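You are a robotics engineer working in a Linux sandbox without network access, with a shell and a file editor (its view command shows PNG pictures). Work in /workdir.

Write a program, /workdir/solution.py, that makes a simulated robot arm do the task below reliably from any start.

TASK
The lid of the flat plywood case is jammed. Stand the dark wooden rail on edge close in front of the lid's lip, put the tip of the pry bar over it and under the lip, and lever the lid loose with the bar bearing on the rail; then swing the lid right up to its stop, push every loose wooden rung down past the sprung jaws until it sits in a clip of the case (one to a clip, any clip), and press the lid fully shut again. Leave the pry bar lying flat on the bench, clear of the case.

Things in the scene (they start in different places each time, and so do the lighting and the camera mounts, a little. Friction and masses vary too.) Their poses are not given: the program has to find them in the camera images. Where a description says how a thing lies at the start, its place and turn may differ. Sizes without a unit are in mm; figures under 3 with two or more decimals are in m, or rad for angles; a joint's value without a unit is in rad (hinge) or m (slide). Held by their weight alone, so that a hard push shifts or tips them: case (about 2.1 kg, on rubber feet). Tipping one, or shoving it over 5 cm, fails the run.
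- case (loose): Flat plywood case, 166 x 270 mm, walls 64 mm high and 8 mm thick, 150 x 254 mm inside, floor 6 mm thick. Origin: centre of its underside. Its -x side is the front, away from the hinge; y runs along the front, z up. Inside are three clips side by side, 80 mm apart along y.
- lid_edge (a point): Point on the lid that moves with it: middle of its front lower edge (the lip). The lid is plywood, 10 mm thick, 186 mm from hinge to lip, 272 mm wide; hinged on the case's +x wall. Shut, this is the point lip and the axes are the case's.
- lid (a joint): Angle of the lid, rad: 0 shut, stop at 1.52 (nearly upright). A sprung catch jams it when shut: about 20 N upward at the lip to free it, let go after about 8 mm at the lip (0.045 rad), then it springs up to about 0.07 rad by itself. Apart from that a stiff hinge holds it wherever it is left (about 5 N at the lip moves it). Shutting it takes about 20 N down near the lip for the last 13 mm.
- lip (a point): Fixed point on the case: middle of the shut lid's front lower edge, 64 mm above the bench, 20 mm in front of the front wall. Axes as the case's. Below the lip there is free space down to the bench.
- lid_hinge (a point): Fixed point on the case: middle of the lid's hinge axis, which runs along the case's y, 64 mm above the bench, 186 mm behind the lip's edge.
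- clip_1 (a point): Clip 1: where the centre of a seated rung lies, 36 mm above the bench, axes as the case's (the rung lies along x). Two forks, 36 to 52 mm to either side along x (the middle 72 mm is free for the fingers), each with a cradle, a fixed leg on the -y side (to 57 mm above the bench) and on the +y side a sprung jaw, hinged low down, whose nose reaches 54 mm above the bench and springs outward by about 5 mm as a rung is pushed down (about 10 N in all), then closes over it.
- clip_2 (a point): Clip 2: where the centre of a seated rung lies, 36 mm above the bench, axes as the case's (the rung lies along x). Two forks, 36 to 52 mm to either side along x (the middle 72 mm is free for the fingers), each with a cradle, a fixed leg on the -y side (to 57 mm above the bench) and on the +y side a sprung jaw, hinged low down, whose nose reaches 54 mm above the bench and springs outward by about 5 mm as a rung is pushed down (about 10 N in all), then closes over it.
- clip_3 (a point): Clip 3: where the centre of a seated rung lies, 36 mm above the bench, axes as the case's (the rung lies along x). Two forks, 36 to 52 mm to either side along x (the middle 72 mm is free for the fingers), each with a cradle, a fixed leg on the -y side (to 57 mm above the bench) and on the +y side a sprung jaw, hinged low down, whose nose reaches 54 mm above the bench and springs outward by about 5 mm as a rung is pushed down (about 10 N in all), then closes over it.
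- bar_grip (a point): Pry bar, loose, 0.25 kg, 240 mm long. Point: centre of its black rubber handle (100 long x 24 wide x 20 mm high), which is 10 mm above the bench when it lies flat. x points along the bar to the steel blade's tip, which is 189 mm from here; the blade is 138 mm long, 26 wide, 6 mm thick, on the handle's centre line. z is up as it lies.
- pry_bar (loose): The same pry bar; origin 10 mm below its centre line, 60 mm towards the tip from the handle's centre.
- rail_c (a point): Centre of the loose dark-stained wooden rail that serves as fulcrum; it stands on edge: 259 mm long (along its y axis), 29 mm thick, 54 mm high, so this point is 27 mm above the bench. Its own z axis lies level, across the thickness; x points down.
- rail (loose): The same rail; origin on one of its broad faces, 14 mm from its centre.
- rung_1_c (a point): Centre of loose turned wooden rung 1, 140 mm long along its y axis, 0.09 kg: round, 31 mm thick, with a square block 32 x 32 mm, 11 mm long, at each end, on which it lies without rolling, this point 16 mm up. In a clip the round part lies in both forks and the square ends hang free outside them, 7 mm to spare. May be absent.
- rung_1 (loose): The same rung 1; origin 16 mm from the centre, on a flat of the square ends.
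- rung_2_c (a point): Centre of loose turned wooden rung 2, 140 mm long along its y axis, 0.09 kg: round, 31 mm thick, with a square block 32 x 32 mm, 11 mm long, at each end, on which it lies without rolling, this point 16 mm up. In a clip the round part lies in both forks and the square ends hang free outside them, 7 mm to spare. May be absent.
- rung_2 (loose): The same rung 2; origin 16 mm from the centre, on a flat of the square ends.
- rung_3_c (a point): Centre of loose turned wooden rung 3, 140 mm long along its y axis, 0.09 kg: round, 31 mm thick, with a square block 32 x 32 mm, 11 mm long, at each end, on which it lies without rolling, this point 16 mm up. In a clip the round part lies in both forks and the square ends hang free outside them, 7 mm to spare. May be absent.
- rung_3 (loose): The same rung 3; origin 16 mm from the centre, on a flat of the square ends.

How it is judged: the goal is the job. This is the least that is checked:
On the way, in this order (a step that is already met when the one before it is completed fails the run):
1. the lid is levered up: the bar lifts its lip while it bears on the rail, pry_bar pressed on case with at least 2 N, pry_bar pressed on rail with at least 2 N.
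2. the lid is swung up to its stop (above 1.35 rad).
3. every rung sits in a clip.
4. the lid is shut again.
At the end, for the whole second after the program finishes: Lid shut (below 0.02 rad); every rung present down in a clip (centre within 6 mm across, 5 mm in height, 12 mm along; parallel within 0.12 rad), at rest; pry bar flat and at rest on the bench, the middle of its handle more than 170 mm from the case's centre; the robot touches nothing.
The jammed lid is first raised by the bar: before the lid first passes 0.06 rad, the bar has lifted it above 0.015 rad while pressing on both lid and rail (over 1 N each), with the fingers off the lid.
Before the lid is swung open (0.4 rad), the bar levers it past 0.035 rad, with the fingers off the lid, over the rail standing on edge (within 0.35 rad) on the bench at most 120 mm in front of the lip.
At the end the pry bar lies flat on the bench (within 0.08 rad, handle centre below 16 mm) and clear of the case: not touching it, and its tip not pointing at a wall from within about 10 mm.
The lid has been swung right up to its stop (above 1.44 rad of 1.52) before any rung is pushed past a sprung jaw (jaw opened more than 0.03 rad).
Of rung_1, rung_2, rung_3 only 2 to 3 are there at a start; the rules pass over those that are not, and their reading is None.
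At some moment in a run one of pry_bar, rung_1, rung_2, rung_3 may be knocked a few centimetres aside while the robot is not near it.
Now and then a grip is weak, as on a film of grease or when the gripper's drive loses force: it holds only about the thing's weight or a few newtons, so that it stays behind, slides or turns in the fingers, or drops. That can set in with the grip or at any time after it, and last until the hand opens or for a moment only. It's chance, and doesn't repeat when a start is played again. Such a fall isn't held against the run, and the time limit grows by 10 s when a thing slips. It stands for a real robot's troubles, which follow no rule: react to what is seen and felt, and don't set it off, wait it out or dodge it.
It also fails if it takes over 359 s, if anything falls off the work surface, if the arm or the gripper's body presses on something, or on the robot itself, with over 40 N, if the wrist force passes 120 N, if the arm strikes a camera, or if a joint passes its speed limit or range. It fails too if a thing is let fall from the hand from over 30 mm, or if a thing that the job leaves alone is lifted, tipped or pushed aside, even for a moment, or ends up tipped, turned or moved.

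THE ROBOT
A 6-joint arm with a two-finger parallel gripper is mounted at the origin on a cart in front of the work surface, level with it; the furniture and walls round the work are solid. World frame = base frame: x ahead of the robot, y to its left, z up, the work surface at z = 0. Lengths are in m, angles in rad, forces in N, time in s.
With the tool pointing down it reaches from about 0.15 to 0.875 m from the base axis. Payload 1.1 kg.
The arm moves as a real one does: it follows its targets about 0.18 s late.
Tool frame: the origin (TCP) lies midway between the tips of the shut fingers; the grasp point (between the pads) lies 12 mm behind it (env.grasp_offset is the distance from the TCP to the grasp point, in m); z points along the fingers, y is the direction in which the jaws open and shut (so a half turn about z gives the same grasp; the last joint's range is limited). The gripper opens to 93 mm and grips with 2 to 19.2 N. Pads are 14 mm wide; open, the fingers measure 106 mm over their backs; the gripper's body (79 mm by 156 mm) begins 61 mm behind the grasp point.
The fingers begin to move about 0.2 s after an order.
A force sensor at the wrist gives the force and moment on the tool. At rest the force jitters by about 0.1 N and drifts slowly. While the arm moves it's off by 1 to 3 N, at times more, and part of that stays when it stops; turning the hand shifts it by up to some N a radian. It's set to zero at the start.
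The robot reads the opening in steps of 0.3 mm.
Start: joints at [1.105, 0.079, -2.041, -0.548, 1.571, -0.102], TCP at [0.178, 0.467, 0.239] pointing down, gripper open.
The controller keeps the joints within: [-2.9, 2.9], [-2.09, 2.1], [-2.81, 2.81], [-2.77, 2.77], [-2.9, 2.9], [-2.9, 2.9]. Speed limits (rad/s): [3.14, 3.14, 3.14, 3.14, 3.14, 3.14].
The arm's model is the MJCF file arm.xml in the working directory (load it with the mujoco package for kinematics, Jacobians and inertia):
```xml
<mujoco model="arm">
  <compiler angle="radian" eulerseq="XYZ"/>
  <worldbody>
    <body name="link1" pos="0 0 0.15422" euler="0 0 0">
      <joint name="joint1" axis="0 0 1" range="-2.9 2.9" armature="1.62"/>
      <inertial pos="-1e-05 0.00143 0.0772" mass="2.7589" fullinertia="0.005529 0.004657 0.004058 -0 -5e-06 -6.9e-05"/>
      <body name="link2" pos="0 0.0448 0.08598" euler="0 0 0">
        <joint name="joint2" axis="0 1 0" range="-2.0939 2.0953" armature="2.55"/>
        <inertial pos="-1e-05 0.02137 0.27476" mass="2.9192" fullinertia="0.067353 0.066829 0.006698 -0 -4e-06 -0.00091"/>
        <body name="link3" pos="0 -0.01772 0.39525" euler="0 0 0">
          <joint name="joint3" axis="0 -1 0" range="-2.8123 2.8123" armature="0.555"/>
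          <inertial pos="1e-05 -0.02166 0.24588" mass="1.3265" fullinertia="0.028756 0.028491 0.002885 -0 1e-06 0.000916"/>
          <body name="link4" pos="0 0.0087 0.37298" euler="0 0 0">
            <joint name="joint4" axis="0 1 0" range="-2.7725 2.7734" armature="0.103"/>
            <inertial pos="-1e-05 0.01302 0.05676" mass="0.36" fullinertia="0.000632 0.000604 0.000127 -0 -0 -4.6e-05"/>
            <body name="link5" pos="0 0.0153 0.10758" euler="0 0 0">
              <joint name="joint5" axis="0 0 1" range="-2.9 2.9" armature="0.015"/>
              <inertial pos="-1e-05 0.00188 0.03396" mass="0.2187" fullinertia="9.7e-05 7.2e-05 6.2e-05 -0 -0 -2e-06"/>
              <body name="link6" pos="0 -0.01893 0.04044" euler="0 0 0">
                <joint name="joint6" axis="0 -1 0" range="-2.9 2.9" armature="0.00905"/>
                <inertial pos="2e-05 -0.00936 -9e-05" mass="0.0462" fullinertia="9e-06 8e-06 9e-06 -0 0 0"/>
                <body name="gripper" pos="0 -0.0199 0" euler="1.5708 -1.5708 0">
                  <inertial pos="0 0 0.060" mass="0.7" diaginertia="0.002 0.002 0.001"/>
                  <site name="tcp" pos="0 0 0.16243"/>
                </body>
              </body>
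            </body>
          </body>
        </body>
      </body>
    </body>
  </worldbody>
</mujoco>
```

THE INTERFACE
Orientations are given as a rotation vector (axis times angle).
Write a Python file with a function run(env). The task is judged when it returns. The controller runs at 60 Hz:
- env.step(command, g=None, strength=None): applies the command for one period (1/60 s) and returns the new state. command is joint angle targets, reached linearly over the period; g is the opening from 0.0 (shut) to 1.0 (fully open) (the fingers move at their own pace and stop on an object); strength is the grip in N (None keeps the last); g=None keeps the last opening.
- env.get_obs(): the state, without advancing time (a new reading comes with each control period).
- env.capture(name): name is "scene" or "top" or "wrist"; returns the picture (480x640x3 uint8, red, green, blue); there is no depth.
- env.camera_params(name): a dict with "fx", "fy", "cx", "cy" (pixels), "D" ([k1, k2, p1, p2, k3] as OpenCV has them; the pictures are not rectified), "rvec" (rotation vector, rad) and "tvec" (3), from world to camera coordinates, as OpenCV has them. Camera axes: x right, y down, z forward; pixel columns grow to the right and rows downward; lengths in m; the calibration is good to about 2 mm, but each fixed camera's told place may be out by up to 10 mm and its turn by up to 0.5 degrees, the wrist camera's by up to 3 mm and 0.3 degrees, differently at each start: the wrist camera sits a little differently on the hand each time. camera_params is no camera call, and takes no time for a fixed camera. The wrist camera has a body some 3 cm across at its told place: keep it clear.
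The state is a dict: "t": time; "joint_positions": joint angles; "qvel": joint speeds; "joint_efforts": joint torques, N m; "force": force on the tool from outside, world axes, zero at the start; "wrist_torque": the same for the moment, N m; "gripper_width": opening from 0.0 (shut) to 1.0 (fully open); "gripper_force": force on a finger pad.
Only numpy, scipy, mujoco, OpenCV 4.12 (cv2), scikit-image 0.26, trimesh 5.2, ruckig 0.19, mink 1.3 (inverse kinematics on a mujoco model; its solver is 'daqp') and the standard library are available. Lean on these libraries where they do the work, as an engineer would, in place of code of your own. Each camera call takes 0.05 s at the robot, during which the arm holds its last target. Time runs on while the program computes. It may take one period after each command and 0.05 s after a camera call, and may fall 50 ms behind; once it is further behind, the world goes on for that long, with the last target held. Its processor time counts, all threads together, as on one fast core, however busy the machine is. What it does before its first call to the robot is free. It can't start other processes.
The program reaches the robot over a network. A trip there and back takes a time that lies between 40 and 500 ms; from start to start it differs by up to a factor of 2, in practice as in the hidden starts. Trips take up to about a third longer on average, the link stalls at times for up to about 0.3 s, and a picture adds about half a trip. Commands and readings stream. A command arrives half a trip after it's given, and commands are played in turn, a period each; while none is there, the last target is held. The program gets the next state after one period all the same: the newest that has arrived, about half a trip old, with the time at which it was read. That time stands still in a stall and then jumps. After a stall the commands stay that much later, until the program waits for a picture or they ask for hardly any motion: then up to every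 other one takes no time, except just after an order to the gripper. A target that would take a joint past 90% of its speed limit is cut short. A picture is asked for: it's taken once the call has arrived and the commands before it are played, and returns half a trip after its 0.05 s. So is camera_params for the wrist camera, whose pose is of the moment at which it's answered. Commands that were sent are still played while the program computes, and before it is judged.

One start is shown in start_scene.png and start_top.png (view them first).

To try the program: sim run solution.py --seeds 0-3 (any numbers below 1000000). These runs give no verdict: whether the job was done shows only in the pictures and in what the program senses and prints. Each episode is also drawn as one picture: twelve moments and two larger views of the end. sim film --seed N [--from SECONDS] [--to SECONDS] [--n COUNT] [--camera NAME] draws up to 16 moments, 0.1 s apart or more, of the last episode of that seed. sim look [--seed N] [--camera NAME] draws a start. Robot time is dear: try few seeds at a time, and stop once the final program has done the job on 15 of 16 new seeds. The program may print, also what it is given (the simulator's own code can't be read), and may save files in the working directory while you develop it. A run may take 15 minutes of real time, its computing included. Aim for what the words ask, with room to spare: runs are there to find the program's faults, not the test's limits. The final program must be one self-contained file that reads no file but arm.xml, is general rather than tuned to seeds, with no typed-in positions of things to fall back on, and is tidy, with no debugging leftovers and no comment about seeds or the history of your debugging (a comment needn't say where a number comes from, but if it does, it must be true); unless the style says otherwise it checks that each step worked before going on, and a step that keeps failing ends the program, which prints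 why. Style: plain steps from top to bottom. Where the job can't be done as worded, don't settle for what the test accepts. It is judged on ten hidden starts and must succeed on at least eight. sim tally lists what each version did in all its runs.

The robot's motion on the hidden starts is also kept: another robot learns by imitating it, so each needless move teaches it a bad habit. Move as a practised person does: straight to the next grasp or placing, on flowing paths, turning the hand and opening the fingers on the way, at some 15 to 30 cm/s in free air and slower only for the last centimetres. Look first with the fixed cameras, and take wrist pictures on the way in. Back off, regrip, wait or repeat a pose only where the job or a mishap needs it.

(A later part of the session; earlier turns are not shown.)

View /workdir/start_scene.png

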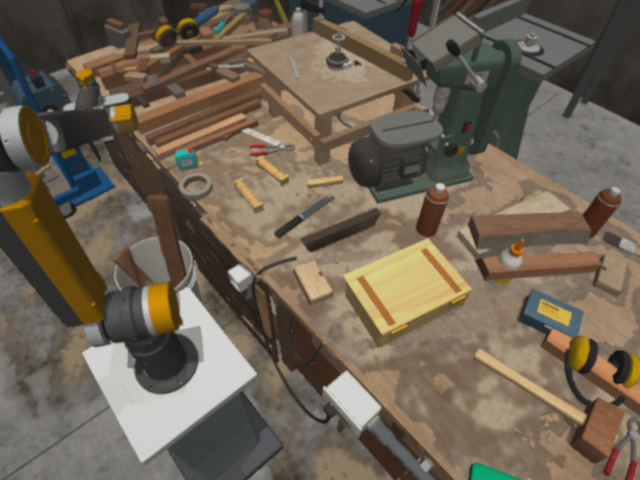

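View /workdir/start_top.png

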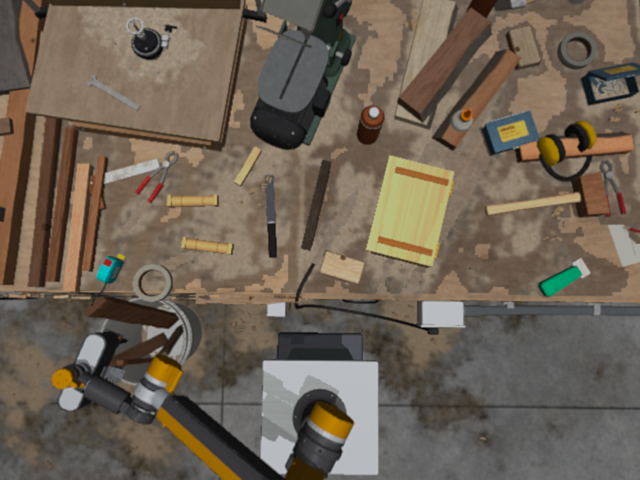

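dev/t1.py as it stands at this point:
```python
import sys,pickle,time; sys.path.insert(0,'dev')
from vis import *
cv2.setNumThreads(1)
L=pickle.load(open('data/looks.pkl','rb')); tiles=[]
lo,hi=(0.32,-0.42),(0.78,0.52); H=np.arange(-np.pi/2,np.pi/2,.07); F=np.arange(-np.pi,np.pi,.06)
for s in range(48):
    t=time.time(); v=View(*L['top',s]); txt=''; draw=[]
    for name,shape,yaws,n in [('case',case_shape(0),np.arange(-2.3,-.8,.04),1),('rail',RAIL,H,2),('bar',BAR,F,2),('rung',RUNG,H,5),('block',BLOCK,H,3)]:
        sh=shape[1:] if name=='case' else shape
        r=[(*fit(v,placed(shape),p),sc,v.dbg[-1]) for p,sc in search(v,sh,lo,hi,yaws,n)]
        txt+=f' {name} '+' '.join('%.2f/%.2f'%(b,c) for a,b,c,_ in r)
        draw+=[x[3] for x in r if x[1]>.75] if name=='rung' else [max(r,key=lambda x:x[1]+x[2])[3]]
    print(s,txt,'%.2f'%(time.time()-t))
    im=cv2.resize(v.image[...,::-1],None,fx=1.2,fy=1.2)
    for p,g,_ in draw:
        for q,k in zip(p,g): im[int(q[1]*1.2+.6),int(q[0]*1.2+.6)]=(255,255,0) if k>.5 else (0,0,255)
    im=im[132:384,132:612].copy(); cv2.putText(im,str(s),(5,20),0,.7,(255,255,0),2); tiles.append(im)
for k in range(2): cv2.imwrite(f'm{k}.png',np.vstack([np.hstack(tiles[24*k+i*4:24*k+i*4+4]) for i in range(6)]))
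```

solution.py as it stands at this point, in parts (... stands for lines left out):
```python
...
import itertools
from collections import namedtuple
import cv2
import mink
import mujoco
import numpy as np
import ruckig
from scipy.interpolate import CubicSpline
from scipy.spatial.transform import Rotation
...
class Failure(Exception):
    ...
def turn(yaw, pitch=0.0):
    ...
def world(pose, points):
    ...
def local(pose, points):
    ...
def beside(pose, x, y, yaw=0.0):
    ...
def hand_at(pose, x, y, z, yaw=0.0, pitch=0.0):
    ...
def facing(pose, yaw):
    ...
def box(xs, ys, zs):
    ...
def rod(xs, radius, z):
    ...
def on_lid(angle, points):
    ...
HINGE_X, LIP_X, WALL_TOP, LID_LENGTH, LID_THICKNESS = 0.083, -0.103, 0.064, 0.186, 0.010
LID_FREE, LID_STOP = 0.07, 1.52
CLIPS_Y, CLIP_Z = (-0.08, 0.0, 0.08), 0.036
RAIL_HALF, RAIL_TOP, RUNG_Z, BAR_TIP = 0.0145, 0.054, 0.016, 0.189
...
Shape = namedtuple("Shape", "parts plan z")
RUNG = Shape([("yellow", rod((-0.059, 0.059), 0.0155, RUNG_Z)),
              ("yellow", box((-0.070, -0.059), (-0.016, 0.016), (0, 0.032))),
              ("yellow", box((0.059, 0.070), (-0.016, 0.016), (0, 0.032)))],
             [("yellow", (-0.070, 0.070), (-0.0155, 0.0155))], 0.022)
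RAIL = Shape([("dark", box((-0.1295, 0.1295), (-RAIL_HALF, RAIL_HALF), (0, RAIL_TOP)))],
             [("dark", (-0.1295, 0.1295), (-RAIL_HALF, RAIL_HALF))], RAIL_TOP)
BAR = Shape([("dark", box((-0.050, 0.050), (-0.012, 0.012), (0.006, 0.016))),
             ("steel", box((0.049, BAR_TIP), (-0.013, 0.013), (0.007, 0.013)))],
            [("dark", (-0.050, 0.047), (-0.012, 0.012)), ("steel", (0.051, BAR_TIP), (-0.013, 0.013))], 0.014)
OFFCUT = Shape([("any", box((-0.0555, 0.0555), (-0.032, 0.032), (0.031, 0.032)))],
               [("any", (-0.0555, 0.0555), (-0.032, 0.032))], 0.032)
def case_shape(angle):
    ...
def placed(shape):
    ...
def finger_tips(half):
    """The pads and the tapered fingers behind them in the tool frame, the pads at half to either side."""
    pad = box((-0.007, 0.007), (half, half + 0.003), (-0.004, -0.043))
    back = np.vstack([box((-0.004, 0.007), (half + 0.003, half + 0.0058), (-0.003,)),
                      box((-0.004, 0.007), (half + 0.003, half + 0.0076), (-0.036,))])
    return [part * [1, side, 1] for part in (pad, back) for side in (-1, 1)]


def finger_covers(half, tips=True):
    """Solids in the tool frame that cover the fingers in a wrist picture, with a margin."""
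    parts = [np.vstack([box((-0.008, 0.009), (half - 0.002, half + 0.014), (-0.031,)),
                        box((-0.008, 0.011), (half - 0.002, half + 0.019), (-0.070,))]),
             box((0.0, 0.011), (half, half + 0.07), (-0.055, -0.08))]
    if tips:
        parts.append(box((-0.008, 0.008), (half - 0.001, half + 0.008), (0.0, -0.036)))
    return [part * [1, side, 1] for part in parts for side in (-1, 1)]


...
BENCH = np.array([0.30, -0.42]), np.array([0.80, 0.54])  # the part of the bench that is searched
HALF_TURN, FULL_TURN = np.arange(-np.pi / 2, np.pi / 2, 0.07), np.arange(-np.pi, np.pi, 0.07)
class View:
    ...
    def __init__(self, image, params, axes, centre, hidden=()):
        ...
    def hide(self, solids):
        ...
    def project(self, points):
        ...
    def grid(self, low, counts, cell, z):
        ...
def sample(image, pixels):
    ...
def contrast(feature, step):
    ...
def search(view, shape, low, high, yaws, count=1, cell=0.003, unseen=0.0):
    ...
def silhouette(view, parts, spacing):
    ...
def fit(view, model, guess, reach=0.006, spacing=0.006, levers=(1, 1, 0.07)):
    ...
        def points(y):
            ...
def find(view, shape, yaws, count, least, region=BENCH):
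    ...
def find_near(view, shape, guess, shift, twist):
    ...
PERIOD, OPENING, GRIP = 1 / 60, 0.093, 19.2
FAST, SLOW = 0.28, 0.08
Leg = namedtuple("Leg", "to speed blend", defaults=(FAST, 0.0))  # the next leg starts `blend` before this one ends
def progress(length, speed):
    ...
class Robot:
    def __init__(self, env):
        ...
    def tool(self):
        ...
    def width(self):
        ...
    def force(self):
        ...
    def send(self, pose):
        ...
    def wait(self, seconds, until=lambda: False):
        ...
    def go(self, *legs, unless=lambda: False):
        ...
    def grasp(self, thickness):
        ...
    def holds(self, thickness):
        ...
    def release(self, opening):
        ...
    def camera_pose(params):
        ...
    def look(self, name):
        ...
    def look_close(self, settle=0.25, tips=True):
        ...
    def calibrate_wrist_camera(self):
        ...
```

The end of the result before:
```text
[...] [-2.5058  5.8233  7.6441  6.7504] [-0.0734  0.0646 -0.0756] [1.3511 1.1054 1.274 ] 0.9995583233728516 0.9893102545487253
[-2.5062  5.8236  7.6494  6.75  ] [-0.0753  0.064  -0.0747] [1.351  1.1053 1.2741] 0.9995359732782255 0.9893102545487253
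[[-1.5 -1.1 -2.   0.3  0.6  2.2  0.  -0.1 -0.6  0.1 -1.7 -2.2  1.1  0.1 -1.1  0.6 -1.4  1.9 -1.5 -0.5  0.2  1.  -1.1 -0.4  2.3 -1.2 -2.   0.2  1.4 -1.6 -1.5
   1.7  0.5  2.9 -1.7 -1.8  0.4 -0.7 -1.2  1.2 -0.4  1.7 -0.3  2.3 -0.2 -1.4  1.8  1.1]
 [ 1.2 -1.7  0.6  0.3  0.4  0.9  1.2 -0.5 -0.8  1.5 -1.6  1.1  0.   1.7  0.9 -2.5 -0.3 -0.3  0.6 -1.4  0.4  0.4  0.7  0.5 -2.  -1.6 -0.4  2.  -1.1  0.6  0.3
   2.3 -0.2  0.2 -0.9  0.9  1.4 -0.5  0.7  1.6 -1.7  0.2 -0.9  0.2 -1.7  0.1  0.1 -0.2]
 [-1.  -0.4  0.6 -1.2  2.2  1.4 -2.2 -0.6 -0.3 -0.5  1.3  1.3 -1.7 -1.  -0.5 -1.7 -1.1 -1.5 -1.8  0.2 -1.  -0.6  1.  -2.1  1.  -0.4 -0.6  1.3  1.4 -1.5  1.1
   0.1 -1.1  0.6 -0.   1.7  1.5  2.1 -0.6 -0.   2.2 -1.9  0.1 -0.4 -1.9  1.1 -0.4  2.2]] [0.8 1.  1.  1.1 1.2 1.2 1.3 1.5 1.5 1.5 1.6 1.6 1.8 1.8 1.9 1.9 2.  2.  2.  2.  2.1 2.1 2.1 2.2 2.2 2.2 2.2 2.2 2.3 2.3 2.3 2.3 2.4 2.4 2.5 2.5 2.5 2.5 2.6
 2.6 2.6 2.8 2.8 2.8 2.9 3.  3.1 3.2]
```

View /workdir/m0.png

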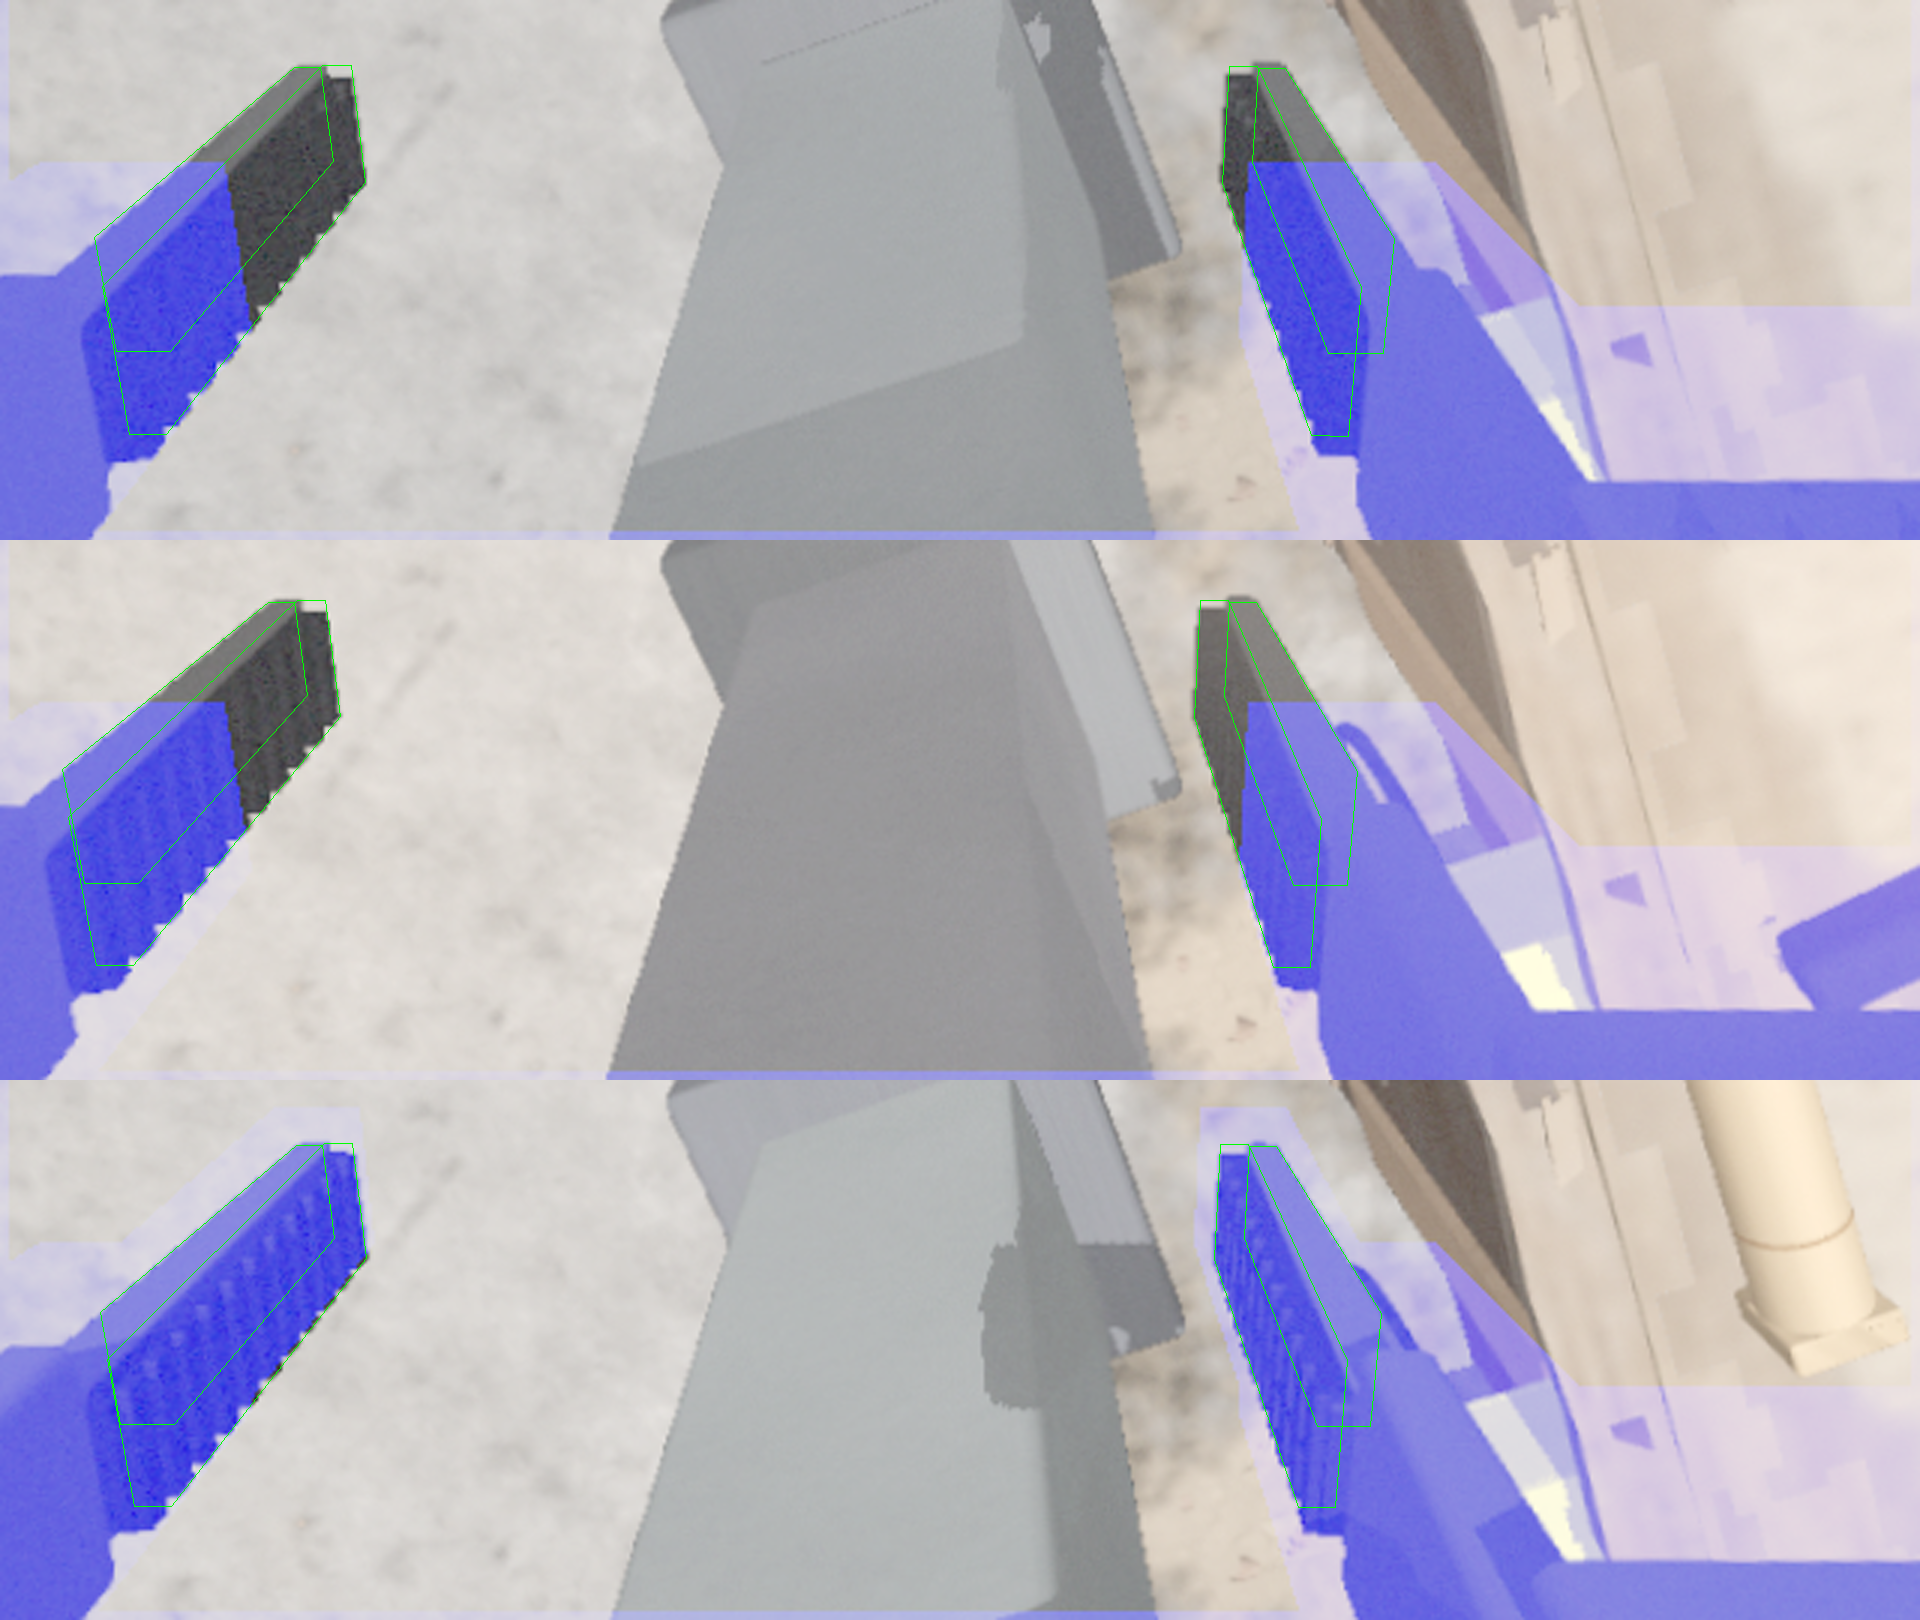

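```bash
cd /workdir; python - <<'E'
s=open('solution.py').read()
s=s.replace("pad = box((-0.007, 0.007), (half, half + 0.003), (-0.004, -0.043))","pad = box((-0.0068, 0.007), (half, half + 0.003), (-0.0025, -0.043))")
s=s.replace("""box((-0.008, 0.009), (half - 0.002, half + 0.014), (-0.031,)),
                        box((-0.008, 0.011), (half - 0.002, half + 0.019), (-0.070,))]),
             box((0.0, 0.011), (half, half + 0.07), (-0.055, -0.08))]""","""box((-0.008, 0.007), (half, half + 0.012), (-0.033,)),
                        box((-0.008, 0.007), (half - 0.001, half + 0.018), (-0.070,))]),
             box((0.0, 0.007), (half, half + 0.07), (-0.060, -0.08))]""")
s+='''

# ---------------------------------------------------------------- the lie of the bench

RAIL_GAP = 0.047  # from the lip to the middle of the rail
RAIL_X = LIP_X - RAIL_GAP


def find_case(view, rail):
    """The shut case, its front being the long side nearer to the rail."""
    shape = case_shape(0)
    pose, = search(view, shape, *BENCH, HALF_TURN, cell=0.004)
    if local(pose, [*rail[:2], 0])[0] > 0:
        pose = beside(pose, LIP_X + HINGE_X, 0, np.pi)
    pose, agreement = fit(view, placed(shape), facing(pose, (pose[2] + np.pi) % (2 * np.pi) - np.pi), reach=0.01)
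    return pose if agreement > 0.5 else None


def find_offcut(top, scene, case):
    """The pale offcut that lies about in front of the case. It hardly stands out, so both cameras have a say."""
    middle = world(case, [LIP_X - 0.1, 0, 0])[:2]
    low, high = np.maximum(middle - 0.24, BENCH[0]), middle + [0.2, 0.14]
    fits = [fit(top, placed(OFFCUT), pose) for pose in search(top, OFFCUT, low, high, HALF_TURN, 6)]
    return max(fits, key=lambda f: f[1] + fit(scene, placed(OFFCUT), f[0])[1])[0]


class Room:
    """How far each place on the bench is from the nearest thing in the top picture, the given things left out."""
    CELL = 0.003

    def __init__(self, top, case, offcut, left_out):
        self.low = BENCH[0] - 0.12
        counts = ((BENCH[1] + 0.12 - self.low) / self.CELL).astype(int)
        pixels = top.grid(self.low, counts, self.CELL, 0.02)
        dark, yellow = (sample(top.features[name], pixels) for name in ("dark", "yellow"))
        lid = np.median(sample(top.features["yellow"], top.project(world(case, box((-0.05, 0, 0.05), (-0.05, 0, 0.05), (0.074,))))[None]))
        taken = ((dark > np.median(dark) + 2.4) | (yellow > 0.3 * np.median(yellow) + 0.7 * lid)).astype(np.uint8)
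        for shape, pose in [(case_shape(0), case), *left_out]:
            cover = np.zeros(top.valid.shape, np.uint8)
            for _, vertices in placed(shape)(pose):
                cv2.fillConvexPoly(cover, cv2.convexHull(np.rint(top.project(vertices)).astype(np.int32)), 1)
            taken[sample(cv2.dilate(cover, np.ones((7, 7))), pixels) > 0] = 0
        taken = cv2.morphologyEx(taken, cv2.MORPH_OPEN, np.ones((5, 5)))
        cv2.fillConvexPoly(taken, cv2.convexHull(self.cells(placed(OFFCUT)(offcut)[0][1]).astype(np.int32)), 1)
        self.distance = self.CELL * (cv2.distanceTransform(1 - taken, cv2.DIST_L2, 5) - cv2.distanceTransform(taken, cv2.DIST_L2, 5))

    def cells(self, points):
        return ((points[:, :2] - self.low) / self.CELL)[:, ::-1]

    def along(self, pose, start, end):
        """The least room along a stretch of a pose's x axis."""
        points = world(pose, box(np.linspace(start, end, 25), (0,), (0,)))
        return sample(self.distance, self.cells(points)[None]).min()


def rail_place(case, y):
    return beside(case, RAIL_X, y, np.pi / 2)


def plan_lever(case, for_rail, for_bar):
    """Where along the lip to stand the rail and where to pry: as near the middle as the other things allow."""
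    def crowding(room):
        return 40 * max(0.022 - room, 0) ** 2 / 0.022

    rails = {y: abs(y) + crowding(for_rail.along(rail_place(case, y), -0.12, 0.12) - RAIL_HALF)
             for y in np.arange(-0.19, 0.191, 0.005)}
    bars = {y: abs(y) + crowding(for_bar.along(beside(case, RAIL_X, y), -0.18, -0.04) - 0.018)
            for y in np.arange(-0.10, 0.101, 0.005)}
    return min(((r, b) for r in rails for b in bars if abs(r - b) < 0.096), key=lambda p: rails[p[0]] + bars[p[1]])
'''
open('solution.py','w').write(s)
E
cat > dev/t7.py <<'E'
import sys,pickle,time; sys.path.insert(0,'.')
from solution import *
L=pickle.load(open('data/looks.pkl','rb')); tiles=[]
def mk(k): im,c=L[k]; return View(im,c,*Robot.camera_pose(c))
for s in range(48):
    t=time.process_time(); top=mk(('top',s)); scene=mk(('scene',s))
    rail=find(top,RAIL,HALF_TURN,1,.5)[0]; case=find_case(top,rail); bar=find(top,BAR,FULL_TURN,1,.5)[0]; rungs=find(top,RUNG,HALF_TURN,4,.84)
    t1=time.process_time()
    c2,ag=fit(scene,placed(case_shape(0)),case,.025); scene.centre=scene.centre+np.r_[case[:2]-c2[:2],0]
    valid=top.valid.copy()
    top.hide([(v-v.mean(0))*1.08+v.mean(0) for sh,p in [(RAIL,rail),(BAR,bar),(case_shape(0),case)] for _,v in placed(sh)(p)])
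    off=find_offcut(top,scene,case)
    A=Room(top,case,off,[(RAIL,rail)]); B=Room(top,case,off,[(RAIL,rail),(BAR,bar)]); r,b=plan_lever(case,A,B)
    print(s,len(rungs),case.round(3),'%.2f r %.3f b %.3f room %.3f %.3f t %.2f %.2f'%(ag,r,b,A.along(rail_place(case,r),-.12,.12)-RAIL_HALF,B.along(beside(case,RAIL_X,b),-.18,-.04)-.018,t1-t,time.process_time()-t1))
    pix=top.grid(A.low,A.distance.shape,A.CELL,.02); im=sample(top.image,pix)[...,::-1].copy(); im[A.distance<=0,0]=255
    def draw(sh,p,col):
        for _,v in placed(sh)(p): cv2.polylines(im,[cv2.convexHull(np.rint(A.cells(v)).astype(np.int32))],True,col)
    draw(RAIL,rail_place(case,r),(0,255,0)); draw(BAR,beside(case,LIP_X+.014-BAR_TIP,b),(0,255,255)); draw(OFFCUT,off,(0,0,255))
    im=cv2.resize(im[::-1,::-1][15:215,60:360],None,fx=1.28,fy=1.28); cv2.putText(im,str(s),(5,20),0,.7,(255,255,0),2); tiles.append(im)
tiles+=[tiles[0]*0]*2
for k in range(2): cv2.imwrite(f'm{k}.png',np.vstack([np.hstack(tiles[25*k+i*5:25*k+i*5+5]) for i in range(5)]))
E
python dev/t7.py
```

View /workdir/m0.png

View /workdir/m1.png

```text
0 2 [ 0.547 -0.23  -1.812] 0.94 r 0.000 b 0.000 room 0.046 0.099 t 0.37 0.13
1 2 [ 0.562 -0.16  -1.346] 0.97 r 0.060 b 0.000 room 0.024 0.062 t 0.40 0.13
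2 2 [ 0.54  -0.267 -1.774] 0.87 r 0.000 b 0.000 room 0.029 0.070 t 0.36 0.13
3 2 [ 0.566 -0.256 -1.527] 0.87 r 0.000 b 0.000 room 0.029 0.116 t 0.34 0.12
4 3 [ 0.566 -0.212 -1.777] 0.84 r 0.000 b 0.000 room 0.032 0.089 t 0.34 0.13
5 2 [ 0.562 -0.164 -1.676] 0.76 r 0.000 b 0.000 room 0.049 0.062 t 0.34 0.13
6 2 [ 0.548 -0.292 -1.632] 0.90 r 0.000 b 0.000 room 0.034 0.125 t 0.35 0.13
7 2 [ 0.511 -0.25  -1.709] 0.78 r 0.000 b 0.000 room 0.035 0.133 t 0.36 0.14
8 2 [ 0.516 -0.215 -1.425] 0.91 r 0.065 b 0.000 room 0.023 0.063 t 0.35 0.13
9 3 [ 0.55  -0.248 -1.432] 0.90 r 0.000 b 0.000 room 0.021 0.043 t 0.36 0.13
10 3 [ 0.553 -0.246 -1.744] 0.88 r 0.085 b 0.000 room -0.025 0.024 t 0.34 0.13
11 2 [ 0.546 -0.266 -1.804] 0.81 r 0.000 b 0.000 room 0.038 0.098 t 0.34 0.13
12 3 [ 0.563 -0.177 -1.728] 0.79 r 0.000 b 0.000 room 0.033 0.032 t 0.35 0.13
13 3 [ 0.539 -0.212 -1.691] 0.86 r 0.035 b 0.000 room 0.023 0.107 t 0.35 0.13
14 2 [ 0.539 -0.197 -1.39 ] 0.92 r 0.070 b 0.000 room 0.020 0.058 t 0.34 0.13
15 2 [ 0.53  -0.254 -1.796] 0.77 r 0.000 b 0.000 room 0.030 0.110 t 0.35 0.13
16 2 [ 0.539 -0.292 -1.645] 0.88 r 0.035 b 0.000 room 0.021 0.082 t 0.35 0.13
17 2 [ 0.537 -0.308 -1.633] 0.91 r 0.000 b 0.000 room 0.047 0.116 t 0.38 0.13
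18 2 [ 0.493 -0.269 -1.775] 0.84 r 0.000 b 0.000 room 0.044 0.102 t 0.36 0.13
19 2 [ 0.572 -0.219 -1.788] 0.89 r 0.000 b -0.040 room 0.024 0.023 t 0.38 0.13
20 2 [ 0.52  -0.253 -1.56 ] 0.94 r 0.000 b 0.000 room 0.050 0.115 t 0.35 0.13
21 3 [ 0.504 -0.265 -1.773] 0.82 r 0.000 b 0.000 room 0.028 0.052 t 0.36 0.13
22 3 [ 0.493 -0.218 -1.495] 0.94 r 0.095 b 0.000 room 0.023 0.042 t 0.36 0.13
23 3 [ 0.568 -0.267 -1.761] 0.96 r 0.000 b 0.000 room 0.033 0.100 t 0.35 0.13
24 3 [ 0.562 -0.21  -1.563] 0.85 r 0.010 b 0.000 room 0.022 0.098 t 0.35 0.13
25 3 [ 0.539 -0.21  -1.634] 0.83 r 0.005 b 0.000 room 0.021 0.104 t 0.37 0.21
26 3 [ 0.525 -0.274 -1.466] 0.87 r 0.000 b 0.000 room 0.045 0.060 t 0.35 0.13
27 2 [ 0.537 -0.292 -1.657] 0.90 r 0.050 b 0.000 room 0.021 0.086 t 0.38 0.17
28 2 [ 0.541 -0.207 -1.804] 0.90 r 0.025 b 0.000 room 0.024 0.106 t 0.36 0.13
29 2 [ 0.544 -0.265 -1.686] 0.89 r 0.010 b 0.000 room 0.023 0.102 t 0.35 0.13
30 2 [ 0.551 -0.268 -1.525] 1.00 r 0.000 b 0.000 room 0.038 0.071 t 0.39 0.14
31 2 [ 0.518 -0.198 -1.584] 0.85 r 0.050 b 0.000 room 0.021 0.086 t 0.35 0.13
32 2 [ 0.473 -0.27  -1.659] 0.80 r 0.000 b 0.000 room 0.030 0.038 t 0.37 0.13
33 2 [ 0.569 -0.198 -1.69 ] 0.88 r 0.000 b 0.000 room 0.033 0.095 t 0.39 0.17
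34 2 [ 0.468 -0.178 -1.495] 0.89 r 0.100 b 0.005 room 0.020 0.040 t 0.47 0.15
35 3 [ 0.558 -0.276 -1.348] 0.77 r 0.000 b 0.000 room 0.053 0.021 t 0.40 0.14
36 2 [ 0.501 -0.23  -1.615] 0.84 r 0.050 b 0.000 room 0.021 0.087 t 0.38 0.18
37 3 [ 0.528 -0.188 -1.472] 0.88 r 0.035 b 0.000 room 0.024 0.047 t 0.36 0.13
38 3 [ 0.542 -0.302 -1.503] 0.84 r 0.000 b 0.000 room 0.065 0.058 t 0.37 0.13
39 3 [ 0.565 -0.23  -1.665] 0.86 r 0.000 b 0.000 room 0.036 0.126 t 0.34 0.14
40 3 [ 0.561 -0.26  -1.789] 0.78 r 0.000 b 0.000 room 0.036 0.098 t 0.36 0.14
41 2 [ 0.549 -0.241 -1.407] 0.91 r 0.070 b 0.000 room 0.024 0.061 t 0.34 0.13
42 2 [ 0.585 -0.226 -1.469] 0.89 r 0.000 b 0.000 room 0.046 0.140 t 0.34 0.13
43 3 [ 0.532 -0.266 -1.403] 0.81 r 0.000 b 0.000 room 0.058 0.065 t 0.34 0.13
44 3 [ 0.497 -0.215 -1.333] 0.91 r 0.115 b 0.035 room 0.022 0.024 t 0.35 0.13
45 3 [ 0.577 -0.193 -1.413] 0.92 r 0.045 b 0.000 room 0.023 0.091 t 0.35 0.13
46 3 [ 0.553 -0.302 -1.507] 0.83 r 0.000 b 0.000 room 0.083 0.118 t 0.35 0.13
47 3 [ 0.556 -0.194 -1.765] 0.91 r 0.000 b 0.000 room 0.050 0.066 t 0.34 0.13
```

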